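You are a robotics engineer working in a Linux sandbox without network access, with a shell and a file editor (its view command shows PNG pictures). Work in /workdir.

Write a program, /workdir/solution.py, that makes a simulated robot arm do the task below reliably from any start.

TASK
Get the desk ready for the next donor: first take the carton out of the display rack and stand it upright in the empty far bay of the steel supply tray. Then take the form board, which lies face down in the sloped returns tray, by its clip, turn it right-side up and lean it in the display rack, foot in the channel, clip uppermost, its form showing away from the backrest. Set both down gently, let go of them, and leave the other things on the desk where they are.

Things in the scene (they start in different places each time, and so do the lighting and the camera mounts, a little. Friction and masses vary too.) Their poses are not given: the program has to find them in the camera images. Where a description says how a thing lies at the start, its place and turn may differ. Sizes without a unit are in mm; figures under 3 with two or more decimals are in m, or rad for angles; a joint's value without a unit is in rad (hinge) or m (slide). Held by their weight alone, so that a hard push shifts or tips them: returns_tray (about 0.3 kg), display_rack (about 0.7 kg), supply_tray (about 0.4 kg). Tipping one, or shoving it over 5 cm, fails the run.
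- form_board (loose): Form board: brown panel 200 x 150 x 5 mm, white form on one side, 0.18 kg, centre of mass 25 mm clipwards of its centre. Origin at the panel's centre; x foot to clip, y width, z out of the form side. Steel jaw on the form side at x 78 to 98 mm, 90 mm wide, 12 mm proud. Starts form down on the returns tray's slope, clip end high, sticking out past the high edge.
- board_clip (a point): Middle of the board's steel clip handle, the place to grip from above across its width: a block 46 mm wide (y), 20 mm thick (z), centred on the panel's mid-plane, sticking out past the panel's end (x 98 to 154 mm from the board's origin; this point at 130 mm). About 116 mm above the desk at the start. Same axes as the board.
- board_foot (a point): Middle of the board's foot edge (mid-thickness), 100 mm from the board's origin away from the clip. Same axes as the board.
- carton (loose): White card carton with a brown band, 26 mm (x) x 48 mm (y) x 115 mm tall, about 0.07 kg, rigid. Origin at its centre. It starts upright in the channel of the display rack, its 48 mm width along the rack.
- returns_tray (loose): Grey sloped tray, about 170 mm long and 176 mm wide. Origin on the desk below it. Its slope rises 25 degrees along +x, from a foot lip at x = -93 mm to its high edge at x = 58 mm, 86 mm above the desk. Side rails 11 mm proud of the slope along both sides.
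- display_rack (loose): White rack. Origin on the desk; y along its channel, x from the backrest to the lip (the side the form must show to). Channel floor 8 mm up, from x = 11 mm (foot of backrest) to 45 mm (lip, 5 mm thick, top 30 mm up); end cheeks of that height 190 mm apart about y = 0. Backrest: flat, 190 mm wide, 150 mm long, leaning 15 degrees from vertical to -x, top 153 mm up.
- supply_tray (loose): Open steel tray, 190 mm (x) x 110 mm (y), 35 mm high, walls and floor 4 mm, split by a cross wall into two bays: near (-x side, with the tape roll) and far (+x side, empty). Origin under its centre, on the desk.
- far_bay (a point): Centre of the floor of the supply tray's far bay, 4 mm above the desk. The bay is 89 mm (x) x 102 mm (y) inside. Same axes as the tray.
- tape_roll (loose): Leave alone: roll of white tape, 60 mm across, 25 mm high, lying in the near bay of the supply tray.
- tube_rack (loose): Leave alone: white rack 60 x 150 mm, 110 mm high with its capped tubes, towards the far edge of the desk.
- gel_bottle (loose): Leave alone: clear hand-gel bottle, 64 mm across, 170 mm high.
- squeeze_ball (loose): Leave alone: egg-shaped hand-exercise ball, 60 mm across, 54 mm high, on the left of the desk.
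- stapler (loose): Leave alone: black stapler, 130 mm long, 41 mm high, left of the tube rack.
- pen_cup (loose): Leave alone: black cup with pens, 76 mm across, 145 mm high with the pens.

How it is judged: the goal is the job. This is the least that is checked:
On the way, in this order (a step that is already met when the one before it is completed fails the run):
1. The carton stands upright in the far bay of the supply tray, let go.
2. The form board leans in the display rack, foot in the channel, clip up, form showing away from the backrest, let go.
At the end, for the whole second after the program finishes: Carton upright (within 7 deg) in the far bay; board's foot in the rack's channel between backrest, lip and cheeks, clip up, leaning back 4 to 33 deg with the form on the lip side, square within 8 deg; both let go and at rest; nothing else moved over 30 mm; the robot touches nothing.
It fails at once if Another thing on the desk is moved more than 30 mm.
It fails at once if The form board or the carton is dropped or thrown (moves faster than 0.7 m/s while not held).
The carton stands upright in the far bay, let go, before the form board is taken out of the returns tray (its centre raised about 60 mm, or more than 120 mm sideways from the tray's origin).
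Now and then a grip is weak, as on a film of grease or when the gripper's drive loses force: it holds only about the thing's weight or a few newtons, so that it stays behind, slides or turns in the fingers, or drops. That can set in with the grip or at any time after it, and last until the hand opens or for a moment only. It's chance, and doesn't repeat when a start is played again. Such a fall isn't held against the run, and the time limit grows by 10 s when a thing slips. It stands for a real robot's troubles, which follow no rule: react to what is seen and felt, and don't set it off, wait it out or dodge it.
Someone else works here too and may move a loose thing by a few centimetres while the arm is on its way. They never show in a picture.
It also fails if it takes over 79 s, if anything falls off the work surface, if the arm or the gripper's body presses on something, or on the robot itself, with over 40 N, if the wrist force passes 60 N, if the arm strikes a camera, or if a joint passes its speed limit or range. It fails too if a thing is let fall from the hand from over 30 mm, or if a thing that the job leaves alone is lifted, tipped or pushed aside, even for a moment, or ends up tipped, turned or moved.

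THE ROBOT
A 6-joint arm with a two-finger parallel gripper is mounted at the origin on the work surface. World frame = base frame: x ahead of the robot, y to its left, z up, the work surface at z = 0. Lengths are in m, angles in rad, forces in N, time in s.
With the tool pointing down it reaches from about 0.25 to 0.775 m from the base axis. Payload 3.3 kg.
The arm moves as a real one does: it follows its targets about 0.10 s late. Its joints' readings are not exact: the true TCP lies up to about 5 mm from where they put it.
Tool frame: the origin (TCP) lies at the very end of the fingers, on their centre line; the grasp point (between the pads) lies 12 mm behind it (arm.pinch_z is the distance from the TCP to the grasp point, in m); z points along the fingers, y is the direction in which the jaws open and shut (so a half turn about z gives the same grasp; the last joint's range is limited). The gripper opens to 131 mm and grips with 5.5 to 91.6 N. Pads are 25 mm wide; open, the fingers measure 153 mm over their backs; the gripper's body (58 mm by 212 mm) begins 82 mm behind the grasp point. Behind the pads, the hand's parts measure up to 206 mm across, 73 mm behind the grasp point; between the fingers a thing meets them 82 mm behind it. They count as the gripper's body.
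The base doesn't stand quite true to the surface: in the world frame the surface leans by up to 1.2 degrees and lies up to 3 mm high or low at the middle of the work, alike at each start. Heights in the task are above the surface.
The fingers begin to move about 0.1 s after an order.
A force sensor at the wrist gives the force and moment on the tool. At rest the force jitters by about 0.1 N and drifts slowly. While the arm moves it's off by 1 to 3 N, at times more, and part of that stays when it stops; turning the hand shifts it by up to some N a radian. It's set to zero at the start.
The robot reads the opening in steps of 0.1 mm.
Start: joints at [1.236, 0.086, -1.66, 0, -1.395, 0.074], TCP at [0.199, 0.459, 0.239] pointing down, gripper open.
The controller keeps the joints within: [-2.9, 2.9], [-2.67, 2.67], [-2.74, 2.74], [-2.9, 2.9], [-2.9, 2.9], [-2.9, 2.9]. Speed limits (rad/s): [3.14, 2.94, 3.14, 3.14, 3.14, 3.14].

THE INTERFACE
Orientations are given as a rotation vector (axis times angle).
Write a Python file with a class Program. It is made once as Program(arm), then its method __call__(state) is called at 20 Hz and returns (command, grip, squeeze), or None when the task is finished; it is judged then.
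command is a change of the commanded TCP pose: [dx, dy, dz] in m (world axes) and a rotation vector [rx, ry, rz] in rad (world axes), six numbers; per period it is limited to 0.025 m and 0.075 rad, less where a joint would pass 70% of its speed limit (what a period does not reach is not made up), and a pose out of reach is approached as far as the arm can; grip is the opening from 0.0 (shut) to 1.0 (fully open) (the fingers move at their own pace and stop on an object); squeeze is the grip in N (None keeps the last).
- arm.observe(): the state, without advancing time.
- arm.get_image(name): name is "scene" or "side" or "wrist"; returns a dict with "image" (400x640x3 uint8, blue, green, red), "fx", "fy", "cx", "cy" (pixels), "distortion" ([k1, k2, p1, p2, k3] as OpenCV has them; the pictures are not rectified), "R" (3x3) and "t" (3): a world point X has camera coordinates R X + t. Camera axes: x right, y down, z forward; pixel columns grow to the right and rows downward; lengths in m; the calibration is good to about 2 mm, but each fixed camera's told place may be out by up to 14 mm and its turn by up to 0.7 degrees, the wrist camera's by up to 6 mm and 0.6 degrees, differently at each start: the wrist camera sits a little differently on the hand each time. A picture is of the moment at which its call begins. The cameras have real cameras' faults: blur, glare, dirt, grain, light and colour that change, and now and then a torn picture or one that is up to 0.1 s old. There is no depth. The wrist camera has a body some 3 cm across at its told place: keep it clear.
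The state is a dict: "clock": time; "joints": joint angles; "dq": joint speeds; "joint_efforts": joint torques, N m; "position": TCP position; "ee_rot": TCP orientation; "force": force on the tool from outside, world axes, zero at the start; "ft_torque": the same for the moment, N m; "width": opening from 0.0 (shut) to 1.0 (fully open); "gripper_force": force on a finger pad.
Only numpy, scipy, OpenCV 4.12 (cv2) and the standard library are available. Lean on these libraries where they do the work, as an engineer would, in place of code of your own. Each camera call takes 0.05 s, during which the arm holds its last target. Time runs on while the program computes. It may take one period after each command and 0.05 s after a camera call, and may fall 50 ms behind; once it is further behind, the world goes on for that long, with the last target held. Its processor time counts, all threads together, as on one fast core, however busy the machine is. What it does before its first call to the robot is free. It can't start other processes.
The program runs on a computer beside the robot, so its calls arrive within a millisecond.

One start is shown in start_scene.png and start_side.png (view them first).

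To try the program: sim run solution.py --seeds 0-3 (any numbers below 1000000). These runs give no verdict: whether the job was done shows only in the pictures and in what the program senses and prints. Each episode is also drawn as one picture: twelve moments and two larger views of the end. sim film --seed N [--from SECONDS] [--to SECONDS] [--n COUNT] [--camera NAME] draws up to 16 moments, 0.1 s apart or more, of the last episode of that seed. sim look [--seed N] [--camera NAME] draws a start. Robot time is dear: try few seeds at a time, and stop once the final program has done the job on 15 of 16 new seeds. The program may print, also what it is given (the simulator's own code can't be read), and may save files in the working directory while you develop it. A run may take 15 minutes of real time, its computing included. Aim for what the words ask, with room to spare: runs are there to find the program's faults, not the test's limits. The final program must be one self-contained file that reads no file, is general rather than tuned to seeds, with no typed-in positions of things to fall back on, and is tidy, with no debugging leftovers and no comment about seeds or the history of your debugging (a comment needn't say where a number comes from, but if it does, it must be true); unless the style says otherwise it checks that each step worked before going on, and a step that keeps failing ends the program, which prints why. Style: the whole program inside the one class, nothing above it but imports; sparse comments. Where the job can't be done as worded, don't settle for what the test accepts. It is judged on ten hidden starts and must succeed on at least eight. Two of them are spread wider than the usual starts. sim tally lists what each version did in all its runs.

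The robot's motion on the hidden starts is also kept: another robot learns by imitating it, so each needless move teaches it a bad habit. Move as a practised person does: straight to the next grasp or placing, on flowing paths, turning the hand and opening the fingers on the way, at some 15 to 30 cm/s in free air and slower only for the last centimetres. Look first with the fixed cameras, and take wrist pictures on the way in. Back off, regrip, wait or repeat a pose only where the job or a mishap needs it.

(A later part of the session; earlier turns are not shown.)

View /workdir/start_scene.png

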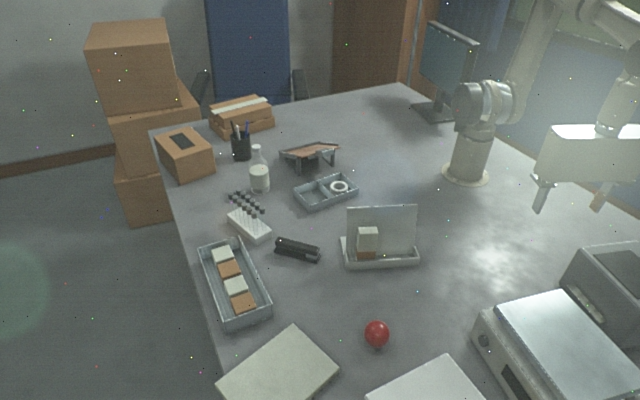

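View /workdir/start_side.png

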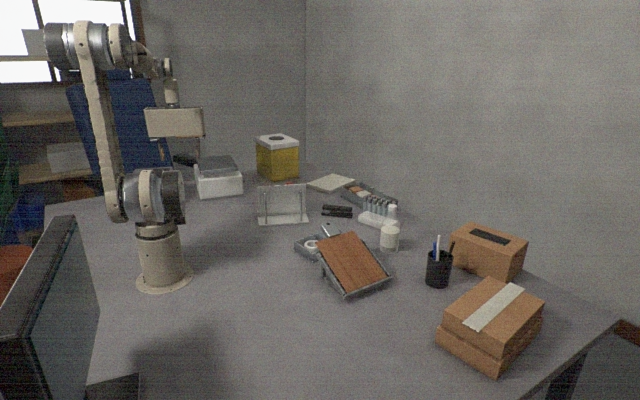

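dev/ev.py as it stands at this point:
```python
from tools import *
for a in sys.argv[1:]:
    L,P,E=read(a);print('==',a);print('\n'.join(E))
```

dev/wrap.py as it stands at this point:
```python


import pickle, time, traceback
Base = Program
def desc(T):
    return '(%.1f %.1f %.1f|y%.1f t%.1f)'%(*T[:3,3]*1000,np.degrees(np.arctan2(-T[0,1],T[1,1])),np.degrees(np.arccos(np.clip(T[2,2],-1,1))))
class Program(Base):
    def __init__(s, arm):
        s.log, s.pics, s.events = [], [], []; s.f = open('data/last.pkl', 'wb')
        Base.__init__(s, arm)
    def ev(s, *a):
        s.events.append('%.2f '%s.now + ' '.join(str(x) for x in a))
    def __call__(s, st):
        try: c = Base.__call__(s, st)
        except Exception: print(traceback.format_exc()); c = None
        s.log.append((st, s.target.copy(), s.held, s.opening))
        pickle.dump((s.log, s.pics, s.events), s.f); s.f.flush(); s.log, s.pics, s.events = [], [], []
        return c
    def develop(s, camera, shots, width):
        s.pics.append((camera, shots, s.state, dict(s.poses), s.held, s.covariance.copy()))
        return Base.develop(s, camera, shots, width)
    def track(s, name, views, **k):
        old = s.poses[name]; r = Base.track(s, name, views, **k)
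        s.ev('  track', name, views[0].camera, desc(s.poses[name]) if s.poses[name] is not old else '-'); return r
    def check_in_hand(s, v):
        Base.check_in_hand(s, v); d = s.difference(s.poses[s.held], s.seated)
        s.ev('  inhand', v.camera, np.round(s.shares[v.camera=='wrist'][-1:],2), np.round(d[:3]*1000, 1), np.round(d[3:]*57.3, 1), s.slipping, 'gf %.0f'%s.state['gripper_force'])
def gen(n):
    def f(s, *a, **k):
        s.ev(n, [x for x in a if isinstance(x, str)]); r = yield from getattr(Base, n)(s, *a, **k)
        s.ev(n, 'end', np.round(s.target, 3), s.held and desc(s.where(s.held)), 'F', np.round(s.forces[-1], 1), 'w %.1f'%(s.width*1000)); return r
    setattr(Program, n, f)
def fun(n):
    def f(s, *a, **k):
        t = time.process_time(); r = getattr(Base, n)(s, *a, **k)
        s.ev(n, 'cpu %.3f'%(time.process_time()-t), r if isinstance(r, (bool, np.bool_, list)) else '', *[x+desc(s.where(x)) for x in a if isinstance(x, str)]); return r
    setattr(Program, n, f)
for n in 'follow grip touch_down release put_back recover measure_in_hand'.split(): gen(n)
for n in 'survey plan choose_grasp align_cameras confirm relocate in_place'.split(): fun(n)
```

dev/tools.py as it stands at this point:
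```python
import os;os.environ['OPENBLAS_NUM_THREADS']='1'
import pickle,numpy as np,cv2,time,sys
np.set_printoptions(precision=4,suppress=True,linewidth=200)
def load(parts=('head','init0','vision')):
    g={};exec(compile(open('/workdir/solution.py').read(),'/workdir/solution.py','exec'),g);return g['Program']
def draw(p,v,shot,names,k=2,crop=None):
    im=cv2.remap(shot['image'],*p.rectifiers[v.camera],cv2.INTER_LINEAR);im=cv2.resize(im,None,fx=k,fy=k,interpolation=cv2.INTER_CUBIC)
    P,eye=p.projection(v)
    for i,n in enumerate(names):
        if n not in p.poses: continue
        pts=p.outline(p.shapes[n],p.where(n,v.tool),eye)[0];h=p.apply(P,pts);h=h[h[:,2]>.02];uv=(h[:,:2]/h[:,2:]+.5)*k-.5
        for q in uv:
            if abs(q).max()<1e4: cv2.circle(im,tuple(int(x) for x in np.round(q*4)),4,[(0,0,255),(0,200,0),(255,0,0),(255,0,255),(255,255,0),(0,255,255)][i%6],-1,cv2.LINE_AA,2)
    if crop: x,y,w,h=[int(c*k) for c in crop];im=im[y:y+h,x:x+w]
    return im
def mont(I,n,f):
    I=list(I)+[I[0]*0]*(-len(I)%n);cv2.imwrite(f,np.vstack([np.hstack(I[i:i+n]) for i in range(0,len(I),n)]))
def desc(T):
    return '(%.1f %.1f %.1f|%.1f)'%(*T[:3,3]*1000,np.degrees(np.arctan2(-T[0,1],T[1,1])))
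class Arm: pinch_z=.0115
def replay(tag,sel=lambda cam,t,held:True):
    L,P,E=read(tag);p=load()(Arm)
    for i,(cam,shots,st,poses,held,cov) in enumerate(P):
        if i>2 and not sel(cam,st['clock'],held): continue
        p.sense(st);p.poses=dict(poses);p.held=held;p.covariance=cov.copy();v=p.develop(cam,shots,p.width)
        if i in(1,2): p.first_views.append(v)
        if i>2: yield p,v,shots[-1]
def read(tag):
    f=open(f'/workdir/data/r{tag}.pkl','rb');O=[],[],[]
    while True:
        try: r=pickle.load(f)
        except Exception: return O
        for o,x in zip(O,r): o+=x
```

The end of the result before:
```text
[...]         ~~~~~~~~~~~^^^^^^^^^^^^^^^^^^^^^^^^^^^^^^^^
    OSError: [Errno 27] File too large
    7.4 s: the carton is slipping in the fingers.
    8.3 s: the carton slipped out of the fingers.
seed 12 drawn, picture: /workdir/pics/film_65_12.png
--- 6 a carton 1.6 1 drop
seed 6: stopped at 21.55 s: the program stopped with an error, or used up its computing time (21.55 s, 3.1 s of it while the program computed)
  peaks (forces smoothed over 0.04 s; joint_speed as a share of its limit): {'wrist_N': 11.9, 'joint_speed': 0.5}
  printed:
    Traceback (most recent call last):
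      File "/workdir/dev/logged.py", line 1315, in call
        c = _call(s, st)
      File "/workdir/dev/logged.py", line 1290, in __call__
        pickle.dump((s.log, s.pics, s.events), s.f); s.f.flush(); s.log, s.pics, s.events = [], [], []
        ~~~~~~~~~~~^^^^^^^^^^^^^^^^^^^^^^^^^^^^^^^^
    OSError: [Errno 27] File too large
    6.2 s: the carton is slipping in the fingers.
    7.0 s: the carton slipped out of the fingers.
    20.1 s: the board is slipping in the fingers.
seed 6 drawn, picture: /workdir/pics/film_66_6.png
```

```bash
cd /workdir; python3 - <<'E'
s=open('dev/wrap.py').read()
s=s.replace("s.pics.append((camera, shots,","s.pics.append((camera, [dict(x, image=cv2.imencode('.jpg', x['image'], [cv2.IMWRITE_JPEG_QUALITY, 96, cv2.IMWRITE_JPEG_SAMPLING_FACTOR, cv2.IMWRITE_JPEG_SAMPLING_FACTOR_444])[1]) for x in shots],")
open('dev/wrap.py','w').write(s)
s=open('dev/tools.py').read()
s=s.replace("        for o,x in zip","        for q in r[1]:\n            for c in q[1]:\n                if c['image'].ndim<3: c['image']=cv2.imdecode(c['image'],1)\n        for o,x in zip")
open('dev/tools.py','w').write(s)
import cv2,numpy as np
I=[cv2.imread(f'pics/film_{n}.png')[:675] for n in('63_0','64_9','65_12','66_6')]
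cv2.imwrite('m1.png',np.vstack([np.hstack(I[:2]),np.hstack(I[2:])]))
E
python3 dev/ev.py 0a | awk '$1>9.3'| grep -v track; python3 dev/ev.py 9a | awk '$1>11'| grep -v track;  python3 dev/ev.py 12a | awk '$1>6 && $1<20'| grep -v inhand; python3 dev/ev.py 6a | awk '$1>5'
```

View /workdir/m1.png

```text
== 0a
9.39 follow end [ 0.458 -0.221  0.12   0.82   0.54   0.008] None F [-0.1 -0.2 -0.6] w 92.0
9.39 grip ['board']
9.54 align_cameras cpu 0.070 
9.84 grip end [ 0.458 -0.221  0.12   0.82   0.54   0.008] (458.5 -221.0 120.3|y46.7 t65.4) F [ 0.5 -0.6 -0.3] w 45.5
9.84 plan cpu 0.072 
9.84 follow []
9.94   inhand wrist [0.6] [-0.1  0.  -0.7] [-0.1 -0.4  0.1] False gf 80
10.14   inhand scene [] [-0.1  0.  -0.7] [-0.1 -0.4  0.1] False gf 80
10.34   inhand wrist [0.55] [-0.1 -0.  -0.9] [-0.  -0.3  0.2] False gf 80
10.54   inhand side [0.99] [-0.1 -0.  -1. ] [-0.  -0.3  0.2] False gf 80
10.74   inhand wrist [0.63] [-0.1  0.  -1.1] [ 0.  -0.4  0.2] False gf 80
10.94   inhand scene [0.78] [ 0.1  0.  -1.1] [0.  0.2 0.2] False gf 5
11.14   inhand wrist [0.04] [ 0.1  0.  -1.1] [0.  0.3 0.2] False gf 6
11.34   inhand side [0.62] [ 0.1  0.  -1.1] [0.  0.3 0.2] False gf 6
11.54   inhand wrist [0.15] [ 0.1  0.  -1.1] [0.  0.3 0.2] True gf 80
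11.74   inhand scene [0.4] [ 0.1  0.  -1.1] [0.  0.3 0.2] True gf 80
11.74 measure_in_hand ['board']
12.46 measure_in_hand end [ 0.419  0.072  0.38   1.119 -0.169  0.011] (418.9 73.0 382.7|y64.6 t20.5) F [ 0.1  0.3 -2.3] w 45.5
12.46 plan cpu 0.012 
12.46 follow []
12.73   inhand wrist [0.87] [ 0.  -0.   0.3] [ 0.  0. -0.] False gf 80
12.93   inhand scene [0.97] [-0.  -0.   0.2] [ 0. -0. -0.] False gf 80
13.13   inhand wrist [0.88] [ 0.  -0.   0.4] [0. 0. 0.] False gf 80
13.33   inhand side [0.93] [ 0.1 -0.   0.1] [0. 0. 0.] False gf 80
13.53   inhand wrist [0.9] [ 0.1 -0.   0.5] [0.  0.1 0.1] False gf 80
13.73   inhand scene [0.95] [ 0.2 -0.1  0.6] [0.  0.  0.1] False gf 80
13.93   inhand wrist [0.89] [ 0.1 -0.1  0.7] [0.  0.1 0.2] False gf 80
14.13   inhand side [0.94] [ 0.1 -0.1  0.7] [0.  0.1 0.2] False gf 80
14.33   inhand wrist [0.84] [ 0.2 -0.1  0.7] [ 0.  -0.1  0.3] False gf 80
14.53   inhand scene [0.97] [ 0.1 -0.   0.7] [ 0.  -0.2  0.3] False gf 80
14.93 follow end [ 0.375  0.179  0.235  1.3   -0.149  0.012] (375.0 181.2 237.9|y74.6 t18.9) F [-0.3 -0.2 -2.3] w 45.7
14.93 touch_down []
15.58 touch_down end [ 0.375  0.18   0.228  1.3   -0.152  0.009] (375.1 180.4 228.9|y74.6 t19.3) F [-1.4 -1.7  6.3] w 45.7
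15.58 release []
15.78 release end [ 0.375  0.18   0.228  1.3   -0.152  0.009] None F [0.1 0.1 0.3] w 60.1
15.78 follow []
16.78 follow end [ 0.375  0.18   0.293  1.3   -0.152  0.009] None F [-0.5  0.2 -0. ] w 76.0
16.88 confirm cpu 0.056 True board(372.4 173.6 224.2|y74.8 t23.9)
16.88 in_place cpu 0.000 True board(372.4 173.6 224.2|y74.8 t23.9)
16.98 confirm cpu 0.024 True carton(518.6 -46.2 107.7|y82.9 t1.0)
16.98 in_place cpu 0.000 True carton(518.6 -46.2 107.7|y82.9 t1.0)
== 9a
11.36 follow end [0.586 0.315 0.12  1.35  0.545 0.013] None F [-0.2 -0.4 -0.3] w 92.0
11.36 grip ['board']
11.51 align_cameras cpu 0.072 
11.81 grip end [0.586 0.315 0.12  1.35  0.545 0.013] (586.0 314.6 119.6|y77.0 t65.6) F [-0.2 -0.4 -0.3] w 45.5
11.81 plan cpu 0.016 
11.81 follow []
11.91   inhand wrist [0.58] [-0.5 -0.   0.2] [ 0. -0.  0.] False gf 5
12.11   inhand scene [0.82] [-0.4 -0.   0.2] [ 0.  -0.1  0. ] False gf 6
12.31   inhand wrist [0.19] [-0.4 -0.   0.2] [ 0.  -0.1  0. ] False gf 6
12.51   inhand side [0.45] [-0.4 -0.   0.2] [ 0.  -0.1  0. ] False gf 6
12.71   inhand wrist [0.29] [-0.4 -0.   0.2] [ 0.  -0.1  0. ] True gf 6
12.91   inhand scene [0.65] [-0.4 -0.   0.2] [ 0.  -0.1  0. ] True gf 6
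12.91 measure_in_hand ['board']
13.59 measure_in_hand end [0.552 0.199 0.233 1.354 0.304 0.013] (551.6 198.1 230.1|y77.7 t24.6) F [-0.2  1.8  3.7] w 45.9
13.59 plan cpu 0.008 
13.59 follow []
13.84   inhand wrist [0.85] [-0.2 -0.   0.7] [-0.  -0.1 -0.1] False gf 6
14.29 measure_in_hand ['board']
14.93 measure_in_hand end [0.548 0.199 0.227 1.357 0.309 0.022] (548.0 197.1 223.3|y78.0 t28.5) F [-0.1  0.8  2.2] w 46.1
14.93 plan cpu 0.008 
14.93 follow []
15.20   inhand wrist [0.77] [-0.3  0.   1. ] [ 0.  -0.1 -0.1] False gf 6
15.40   inhand scene [0.78] [-0.1 -0.   0.9] [ 0.1  0.  -0. ] False gf 6
15.60   inhand wrist [0.39] [-0.1 -0.   0.9] [ 0.1  0.  -0. ] False gf 6
15.80   inhand side [0.49] [-0.1 -0.   0.9] [ 0.1  0.  -0. ] False gf 6
16.00   inhand wrist [0.46] [-0.1 -0.   0.9] [ 0.1  0.  -0. ] True gf 5
16.20   inhand scene [0.59] [-0.1 -0.   0.9] [ 0.1  0.  -0. ] True gf 5
16.20 measure_in_hand ['board']
16.93 measure_in_hand end [0.514 0.08  0.301 1.358 0.173 0.021] (513.9 81.4 297.2|y77.8 t1.5) F [-0.1 -0.1 -2.3] w 45.9
16.93 plan cpu 0.008 
16.93 follow []
17.19   inhand wrist [0.83] [-0. -0.  0.] [0. 0. 0.] False gf 5
17.39   inhand scene [0.96] [-0.1 -0.   0. ] [0. 0. 0.] False gf 5
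17.59   inhand wrist [0.8] [-0. -0.  0.] [0.  0.2 0. ] False gf 5
17.79   inhand side [0.97] [-0.1 -0.   0.1] [-0.   0.2  0. ] False gf 5
17.99   inhand wrist [0.87] [-0.  -0.   0.2] [ 0.  -0.3  0. ] False gf 5
18.19   inhand scene [0.96] [-0.1  0.   0.2] [ 0.  -0.5  0. ] False gf 5
18.39   inhand wrist [0.88] [-0.1  0.   0.3] [ 0.  -0.5  0.1] False gf 5
18.59   inhand side [0.95] [-0.1  0.   0.4] [ 0.  -0.5  0. ] False gf 5
18.79   inhand wrist [0.79] [-0.   0.   0.4] [ 0.1 -0.7 -0. ] False gf 5
18.99   inhand scene [0.95] [-0.1  0.   0.5] [ 0.1 -0.7 -0. ] False gf 5
19.34 follow end [ 0.409 -0.308  0.239  1.372 -0.182  0.012] (409.7 -304.1 236.8|y78.9 t18.5) F [ 0.5  0.1 -2. ] w 45.9
19.34 touch_down []
19.84 touch_down end [ 0.41  -0.308  0.236  1.373 -0.182  0.01 ] (410.1 -305.2 230.4|y79.0 t18.8) F [ 0.2 -0.4  0.8] w 45.9
19.84 release []
20.04 release end [ 0.41  -0.308  0.236  1.373 -0.182  0.01 ] None F [0.2 0.1 0.1] w 60.1
20.04 follow []
21.04 follow end [ 0.41  -0.308  0.301  1.373 -0.182  0.01 ] None F [-0.  -0.4 -0.2] w 76.0
21.14 confirm cpu 0.056 True board(409.8 -308.8 228.0|y78.7 t19.0)
21.14 in_place cpu 0.000 True board(409.8 -308.8 228.0|y78.7 t19.0)
21.24 confirm cpu 0.024 True carton(699.9 -12.9 106.4|y87.5 t1.2)
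21.24 in_place cpu 0.000 True carton(699.9 -12.9 106.4|y87.5 t1.2)
6.12   track tray wrist -
6.32   track tray wrist -
6.52   track tray wrist -
6.72   track tray wrist -
6.92   track tray wrist (477.5 50.4 3.9|y2.6 t1.2)
7.12   track tray wrist (478.4 49.7 4.9|y2.1 t1.2)
7.32   track tray wrist (478.6 50.1 5.0|y2.3 t1.1)
7.42 measure_in_hand ['carton']
8.02 measure_in_hand end [ 0.529  0.027  0.174  1.571 -0.013  0.018] (529.7 32.5 195.4|y90.5 t18.3) F [-0.5 -0.3  0.2] w 37.9
8.02 plan cpu 0.008 
8.02 follow ['tray']
8.27   track tray wrist (478.8 49.4 4.7|y1.9 t1.1)
8.27 recover ['carton']
8.32 release []
8.72 release end [ 0.529  0.029  0.174  1.572 -0.017  0.018] None F [-0.4 -0.2  0.1] w 60.5
9.07   track tray scene (478.9 49.8 4.4|y1.9 t1.1)
9.07   track rack scene (539.4 -275.5 5.9|y62.3 t0.8)
9.12 relocate cpu 2.759 True carton(626.7 3.9 13.0|y41.3 t91.1)
9.12 recover end [ 0.529  0.029  0.174  1.572 -0.017  0.018] None F [-0.4 -0.2  0.4] w 78.0
9.12 in_place cpu 0.000 False carton(626.7 3.9 13.0|y41.3 t91.1)
9.12 choose_grasp cpu 0.028  carton(626.7 3.9 13.0|y41.3 t91.1)
9.12 plan cpu 0.008 
9.12 follow ['carton']
11.50   track carton wrist (627.6 3.1 10.2|y41.5 t90.1)
11.70   track carton wrist (627.6 3.3 10.8|y41.6 t89.3)
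11.90   track carton wrist (627.4 3.3 11.2|y41.5 t89.3)
12.10   track carton wrist (626.9 3.0 10.7|y41.1 t90.4)
12.30   track carton wrist (626.5 3.8 12.1|y41.2 t89.9)
12.50   track carton wrist (626.1 5.5 14.6|y41.7 t88.9)
12.70   track carton wrist -
13.30 follow end [ 0.626  0.005  0.022  0.718  0.251 -0.037] None F [-0.5  0.7 -0.2] w 74.0
13.30 grip ['carton']
13.45 align_cameras cpu 0.063 
13.70 grip end [ 0.626  0.005  0.022  0.718  0.251 -0.037] (626.6 5.1 14.6|y41.7 t88.8) F [-0.4  0.5  0.8] w 47.7
13.70 plan cpu 0.007 
13.70 follow ['tray']
13.90   track tray wrist -
14.10   track tray wrist -
14.30   track tray wrist -
14.50   track tray wrist -
14.70   track tray wrist -
14.90   track tray wrist (479.0 50.1 4.1|y2.0 t1.0)
15.10   track tray wrist (478.8 49.7 4.1|y2.0 t1.0)
15.30   track tray wrist -
15.50   track tray wrist -
15.70   track tray wrist -
15.90   track tray wrist -
16.10   track tray wrist -
16.30   track tray wrist -
16.50   track tray wrist -
16.70   track tray wrist -
16.90   track tray wrist -
17.10   track tray wrist -
17.25   track tray scene (478.7 50.0 4.1|y2.0 t0.9)
17.50   track tray wrist -
17.70   track tray wrist -
17.90   track tray wrist -
18.35 follow end [ 0.527  0.044  0.112  1.513 -1.315  0.085] (526.8 50.7 113.2|y91.9 t1.0) F [-0.4  0.2 -0.8] w 48.2
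18.35 touch_down []
18.90 touch_down end [ 0.527  0.044  0.106  1.514 -1.317  0.084] (526.9 50.6 104.6|y92.0 t1.0) F [-3.5 -1.1 14.6] w 48.2
18.90 release []
19.10 release end [ 0.527  0.044  0.106  1.514 -1.317  0.084] None F [0.1 0.1 0.8] w 62.6
19.10 confirm cpu 0.012 True carton(526.0 50.3 105.0|y92.7 t0.7)
19.10 in_place cpu 0.000 True carton(526.0 50.3 105.0|y92.7 t0.7)
19.10 choose_grasp cpu 0.020  board(559.1 391.4 118.6|y53.8 t65.6)
19.10 plan cpu 0.008 
19.10 follow ['board']
19.35   track board wrist (558.4 383.7 117.4|y55.2 t65.9)
19.55   track board wrist (558.2 381.9 117.6|y55.4 t65.9)
19.75   track board wrist (557.9 380.9 117.9|y55.8 t65.9)
19.95   track board wrist (557.9 380.0 118.2|y55.8 t66.0)
== 6a
5.08   track tray wrist -
5.17   inhand wrist [0.94] [-0.2 -0.   0.3] [ 0.  -0.2  0. ] False gf 35
5.28   track tray wrist -
5.38   inhand wrist [0.94] [-0.3 -0.   0.5] [ 0.1 -0.2  0. ] False gf 35
5.47   track tray wrist -
5.58   inhand wrist [0.97] [-0.4 -0.   0.7] [ 0.1 -0.2  0. ] False gf 5
5.67   track tray wrist -
5.78   inhand wrist [0.32] [-0.4 -0.   0.7] [ 0.1 -0.2  0. ] False gf 0
5.88   track tray wrist -
5.97   inhand wrist [0.37] [-0.4 -0.   0.7] [ 0.1 -0.2  0. ] True gf 0
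6.08   track tray wrist -
6.17   inhand wrist [0.41] [-0.4 -0.   0.7] [ 0.1 -0.2  0. ] True gf 0
6.17 measure_in_hand ['carton']
6.97 recover ['carton']
7.03 release []
7.42 release end [ 0.535 -0.     0.205  1.515 -0.003  0.01 ] None F [-0.5  0.4 -0. ] w 60.5
7.78   track tray scene (488.6 -60.7 2.2|y0.6 t0.7)
7.78   track rack scene (547.4 324.2 2.6|y66.7 t0.8)
7.83 relocate cpu 3.079 True carton(646.1 -23.6 14.3|y-37.9 t92.5)
7.83 recover end [ 0.535 -0.     0.205  1.515 -0.003  0.01 ] None F [-0.4  0.2 -0.1] w 78.0
7.83 in_place cpu 0.000 False carton(646.1 -23.6 14.3|y-37.9 t92.5)
7.83 choose_grasp cpu 0.024  carton(646.1 -23.6 14.3|y-37.9 t92.5)
7.83 plan cpu 0.008 
7.83 follow ['carton']
10.24   track carton wrist (646.1 -23.7 14.5|y-37.8 t93.2)
10.44   track carton wrist (646.2 -23.7 14.6|y-37.7 t93.3)
10.64   track carton wrist (646.2 -23.6 15.7|y-37.8 t93.4)
10.84   track carton wrist (645.9 -23.6 16.6|y-38.2 t93.6)
11.04   track carton wrist (645.6 -23.2 17.1|y-38.3 t94.2)
11.24   track carton wrist (646.2 -23.2 16.8|y-38.1 t94.4)
11.44   track carton wrist (647.1 -23.1 16.4|y-37.9 t94.3)
11.64   track carton wrist (648.0 -23.0 16.6|y-37.8 t94.0)
12.09 follow end [ 0.648 -0.023  0.022  2.447 -0.338  0.104] None F [-1.4 -0.3  0.5] w 74.0
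12.09 grip ['carton']
12.24 align_cameras cpu 0.068 
12.49 grip end [ 0.648 -0.023  0.022  2.447 -0.338  0.104] (647.7 -23.4 16.6|y-37.8 t93.9) F [-1.3 -0.7  0.8] w 48.0
12.49 plan cpu 0.008 
12.49 follow ['tray']
12.59   inhand wrist [0.73] [-0.2  0.1  0.6] [-0.  -0.4  0.1] False gf 35
12.69   track tray wrist (485.8 -66.5 3.1|y2.1 t0.8)
12.79   inhand wrist [0.79] [-0.2  0.1  0.9] [-0.1 -0.4  0.2] False gf 35
12.89   track tray wrist (485.9 -66.6 3.5|y2.2 t0.9)
12.99   inhand wrist [0.75] [-0.3  0.1  1.3] [-0.1 -0.5  0.2] False gf 35
13.09   track tray wrist (486.2 -66.6 3.9|y2.0 t0.9)
13.19   inhand wrist [0.8] [-0.4  0.1  1.7] [-0.1 -0.6  0.3] False gf 35
13.29   track tray wrist (486.4 -66.8 3.6|y1.9 t0.9)
13.39   inhand wrist [0.75] [-0.5  0.   2.1] [-0.1 -0.6  0.3] False gf 35
13.49   track tray wrist (486.4 -66.8 3.4|y1.7 t1.0)
13.59   inhand wrist [0.76] [-0.6  0.   2.4] [-0.2 -0.6  0.4] False gf 35
13.69   track tray wrist (486.5 -66.6 3.5|y1.6 t1.0)
13.79   inhand wrist [0.74] [-0.6  0.   2.7] [-0.2 -0.6  0.4] False gf 35
13.89   track tray wrist (486.1 -66.3 3.7|y1.4 t1.1)
13.99   inhand wrist [0.7] [-0.5  0.   2.8] [-0.2 -0.5  0.5] False gf 35
14.09   track tray wrist (485.8 -65.8 3.8|y1.2 t1.2)
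14.19   inhand wrist [0.72] [-0.4  0.   2.7] [-0.2 -0.6  0.5] False gf 35
14.29   track tray wrist (485.5 -65.4 3.9|y1.1 t1.2)
14.39   inhand wrist [0.68] [-0.2 -0.   2.7] [-0.3 -0.8  0.5] False gf 35
14.49   track tray wrist (485.3 -65.1 3.9|y1.0 t1.2)
14.59   inhand wrist [0.67] [-0.3  0.   3.1] [-0.3 -0.7  0.5] False gf 35
14.69   track tray wrist -
14.79   inhand wrist [0.64] [-0.3  0.   3. ] [-0.2 -0.6  0.5] False gf 35
14.89   track tray wrist (485.2 -65.6 4.0|y1.1 t1.2)
14.99   inhand wrist [0.7] [-0.4  0.   2.9] [-0.3 -0.9  0.4] False gf 35
15.09   track tray wrist -
15.19   inhand wrist [0.58] [-0.4  0.1  2.7] [-0.3 -1.2  0.4] False gf 35
15.29   track tray wrist -
15.39   inhand wrist [0.55] [-0.5  0.1  2.6] [-0.3 -1.5  0.4] False gf 35
15.74 follow end [ 0.533 -0.055  0.11   1.679  1.281  0.097] (534.1 -63.6 112.4|y-88.9 t1.2) F [-0.2 -0.5 -1. ] w 48.7
15.74 touch_down []
15.99 touch_down end [ 0.534 -0.054  0.11   1.676  1.281  0.093] (534.0 -63.5 109.3|y-88.9 t1.2) F [-2.  -0.9 11.7] w 48.7
15.99 release []
16.19 release end [ 0.534 -0.054  0.11   1.676  1.281  0.093] None F [-0.1 -0.7 -0.1] w 63.2
16.19 confirm cpu 0.016 True carton(534.2 -67.0 110.4|y-88.6 t2.2)
16.19 in_place cpu 0.000 True carton(534.2 -67.0 110.4|y-88.6 t2.2)
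16.19 choose_grasp cpu 0.036  board(472.8 -186.1 120.8|y84.1 t65.6)
16.19 plan cpu 0.008 
16.19 follow ['board']
16.44   track board wrist -
16.64   track board wrist -
16.84   track board wrist -
17.04   track board wrist -
17.24   track board wrist -
17.44   track board wrist (472.9 -193.8 121.8|y83.8 t65.2)
17.64   track board wrist (473.5 -189.0 122.4|y84.2 t65.7)
17.84   track board wrist (473.7 -189.1 122.2|y84.2 t65.7)
18.04   track board wrist (473.7 -189.7 121.8|y84.3 t65.7)
18.59 follow end [ 0.474 -0.19   0.122  1.477  0.547  0.01 ] None F [-0.1 -0.1 -0.2] w 92.0
18.59 grip ['board']
18.74 align_cameras cpu 0.070 
19.04 grip end [ 0.474 -0.19   0.122  1.477  0.547  0.01 ] (474.0 -189.6 121.7|y84.3 t65.7) F [-0.4 -0.2  0.1] w 45.5
19.04 plan cpu 0.087 
19.04 follow []
19.14   inhand wrist [0.59] [-0.3  0.  -0.3] [0.  0.1 0.1] False gf 60
19.34   inhand scene [0.85] [-0.3  0.  -0.3] [0.  0.2 0. ] False gf 80
19.54   inhand wrist [0.26] [-0.3  0.  -0.3] [0.  0.2 0. ] False gf 80
19.74   inhand side [0.95] [-0.2 -0.1 -0.2] [0.1 0.4 0.1] False gf 80
19.84   track rack scene (548.5 324.8 3.0|y66.7 t0.7)
19.94   inhand wrist [0.43] [-0.2 -0.1 -0.2] [0.1 0.4 0.1] True gf 80
20.14   inhand scene [0.89] [-0.1 -0.1 -0. ] [0.1 0.3 0.1] True gf 80
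20.14 measure_in_hand ['board']
20.44 measure_in_hand end [ 0.49  -0.091  0.287  1.419  0.338  0.009] (490.2 -90.4 284.9|y80.9 t53.2) F [-0.8 -0.1 -2.5] w 45.5
20.44 plan cpu 0.044 
20.44 follow []
20.70   inhand wrist [0.79] [0.  0.  0.1] [-0.1  0.1  0. ] False gf 80
20.90   inhand scene [0.92] [-0.  0.  0.] [-0.1  0.2 -0. ] False gf 80
21.10   inhand wrist [0.73] [-0.1  0.1  0.2] [-0.1  0.2  0. ] False gf 80
21.30   inhand side [0.98] [-0.   0.1  0. ] [-0.1  0.2  0. ] False gf 80
21.40   track rack scene (548.5 324.8 3.1|y66.7 t0.7)
```

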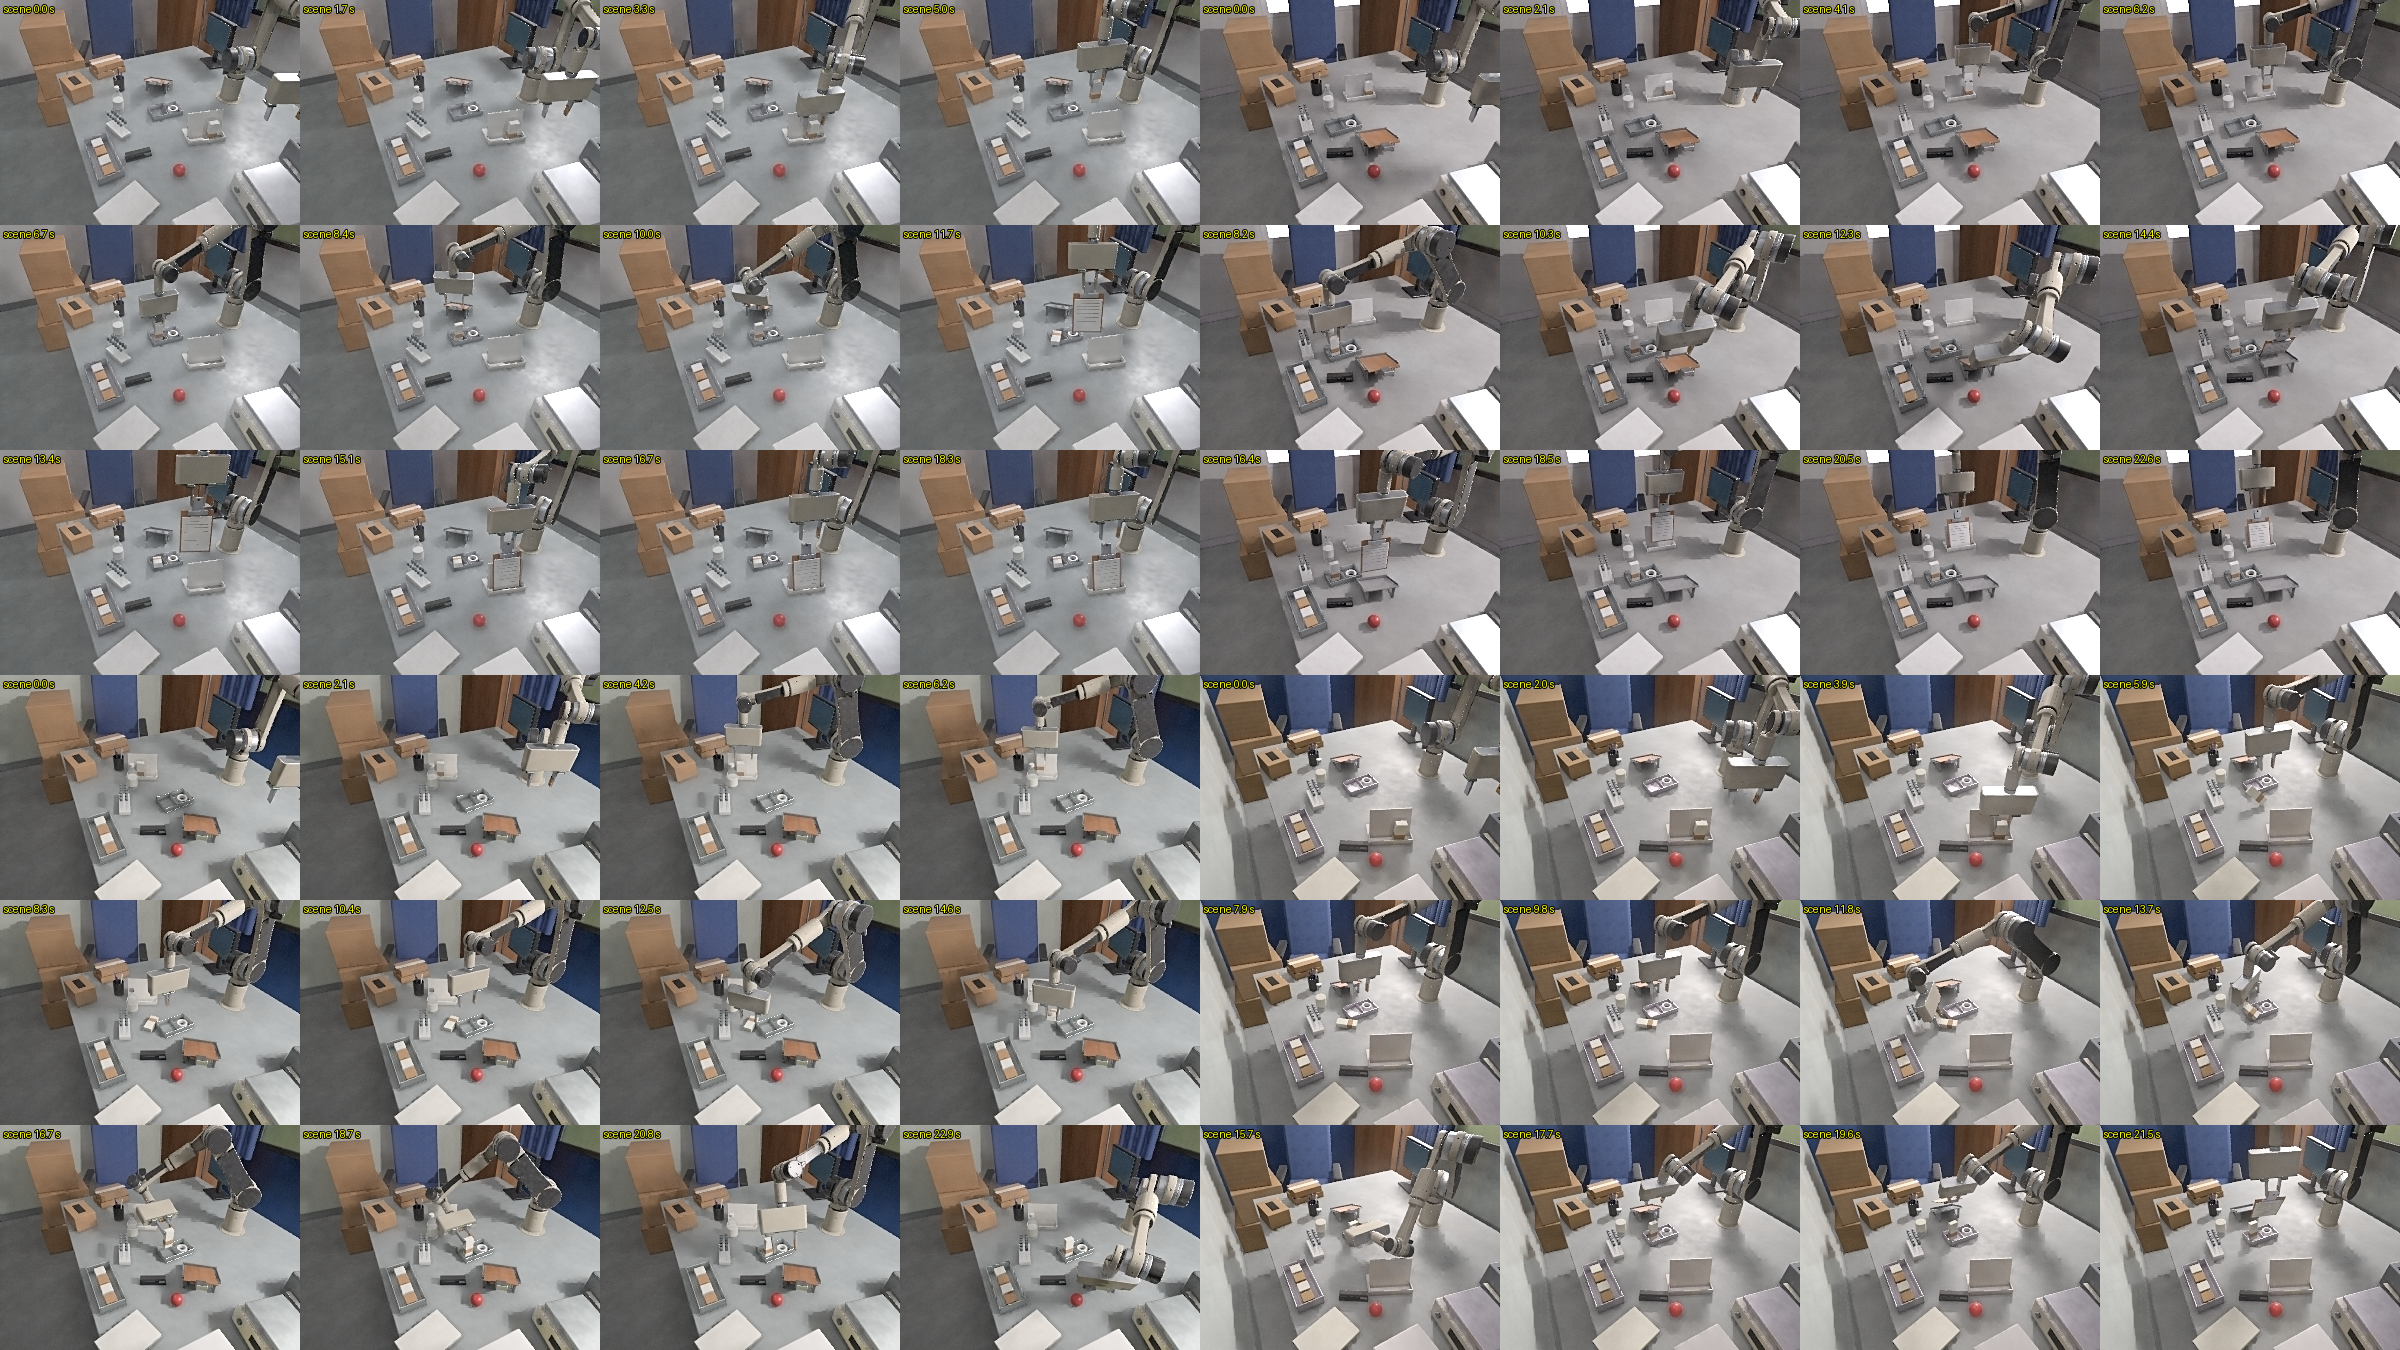

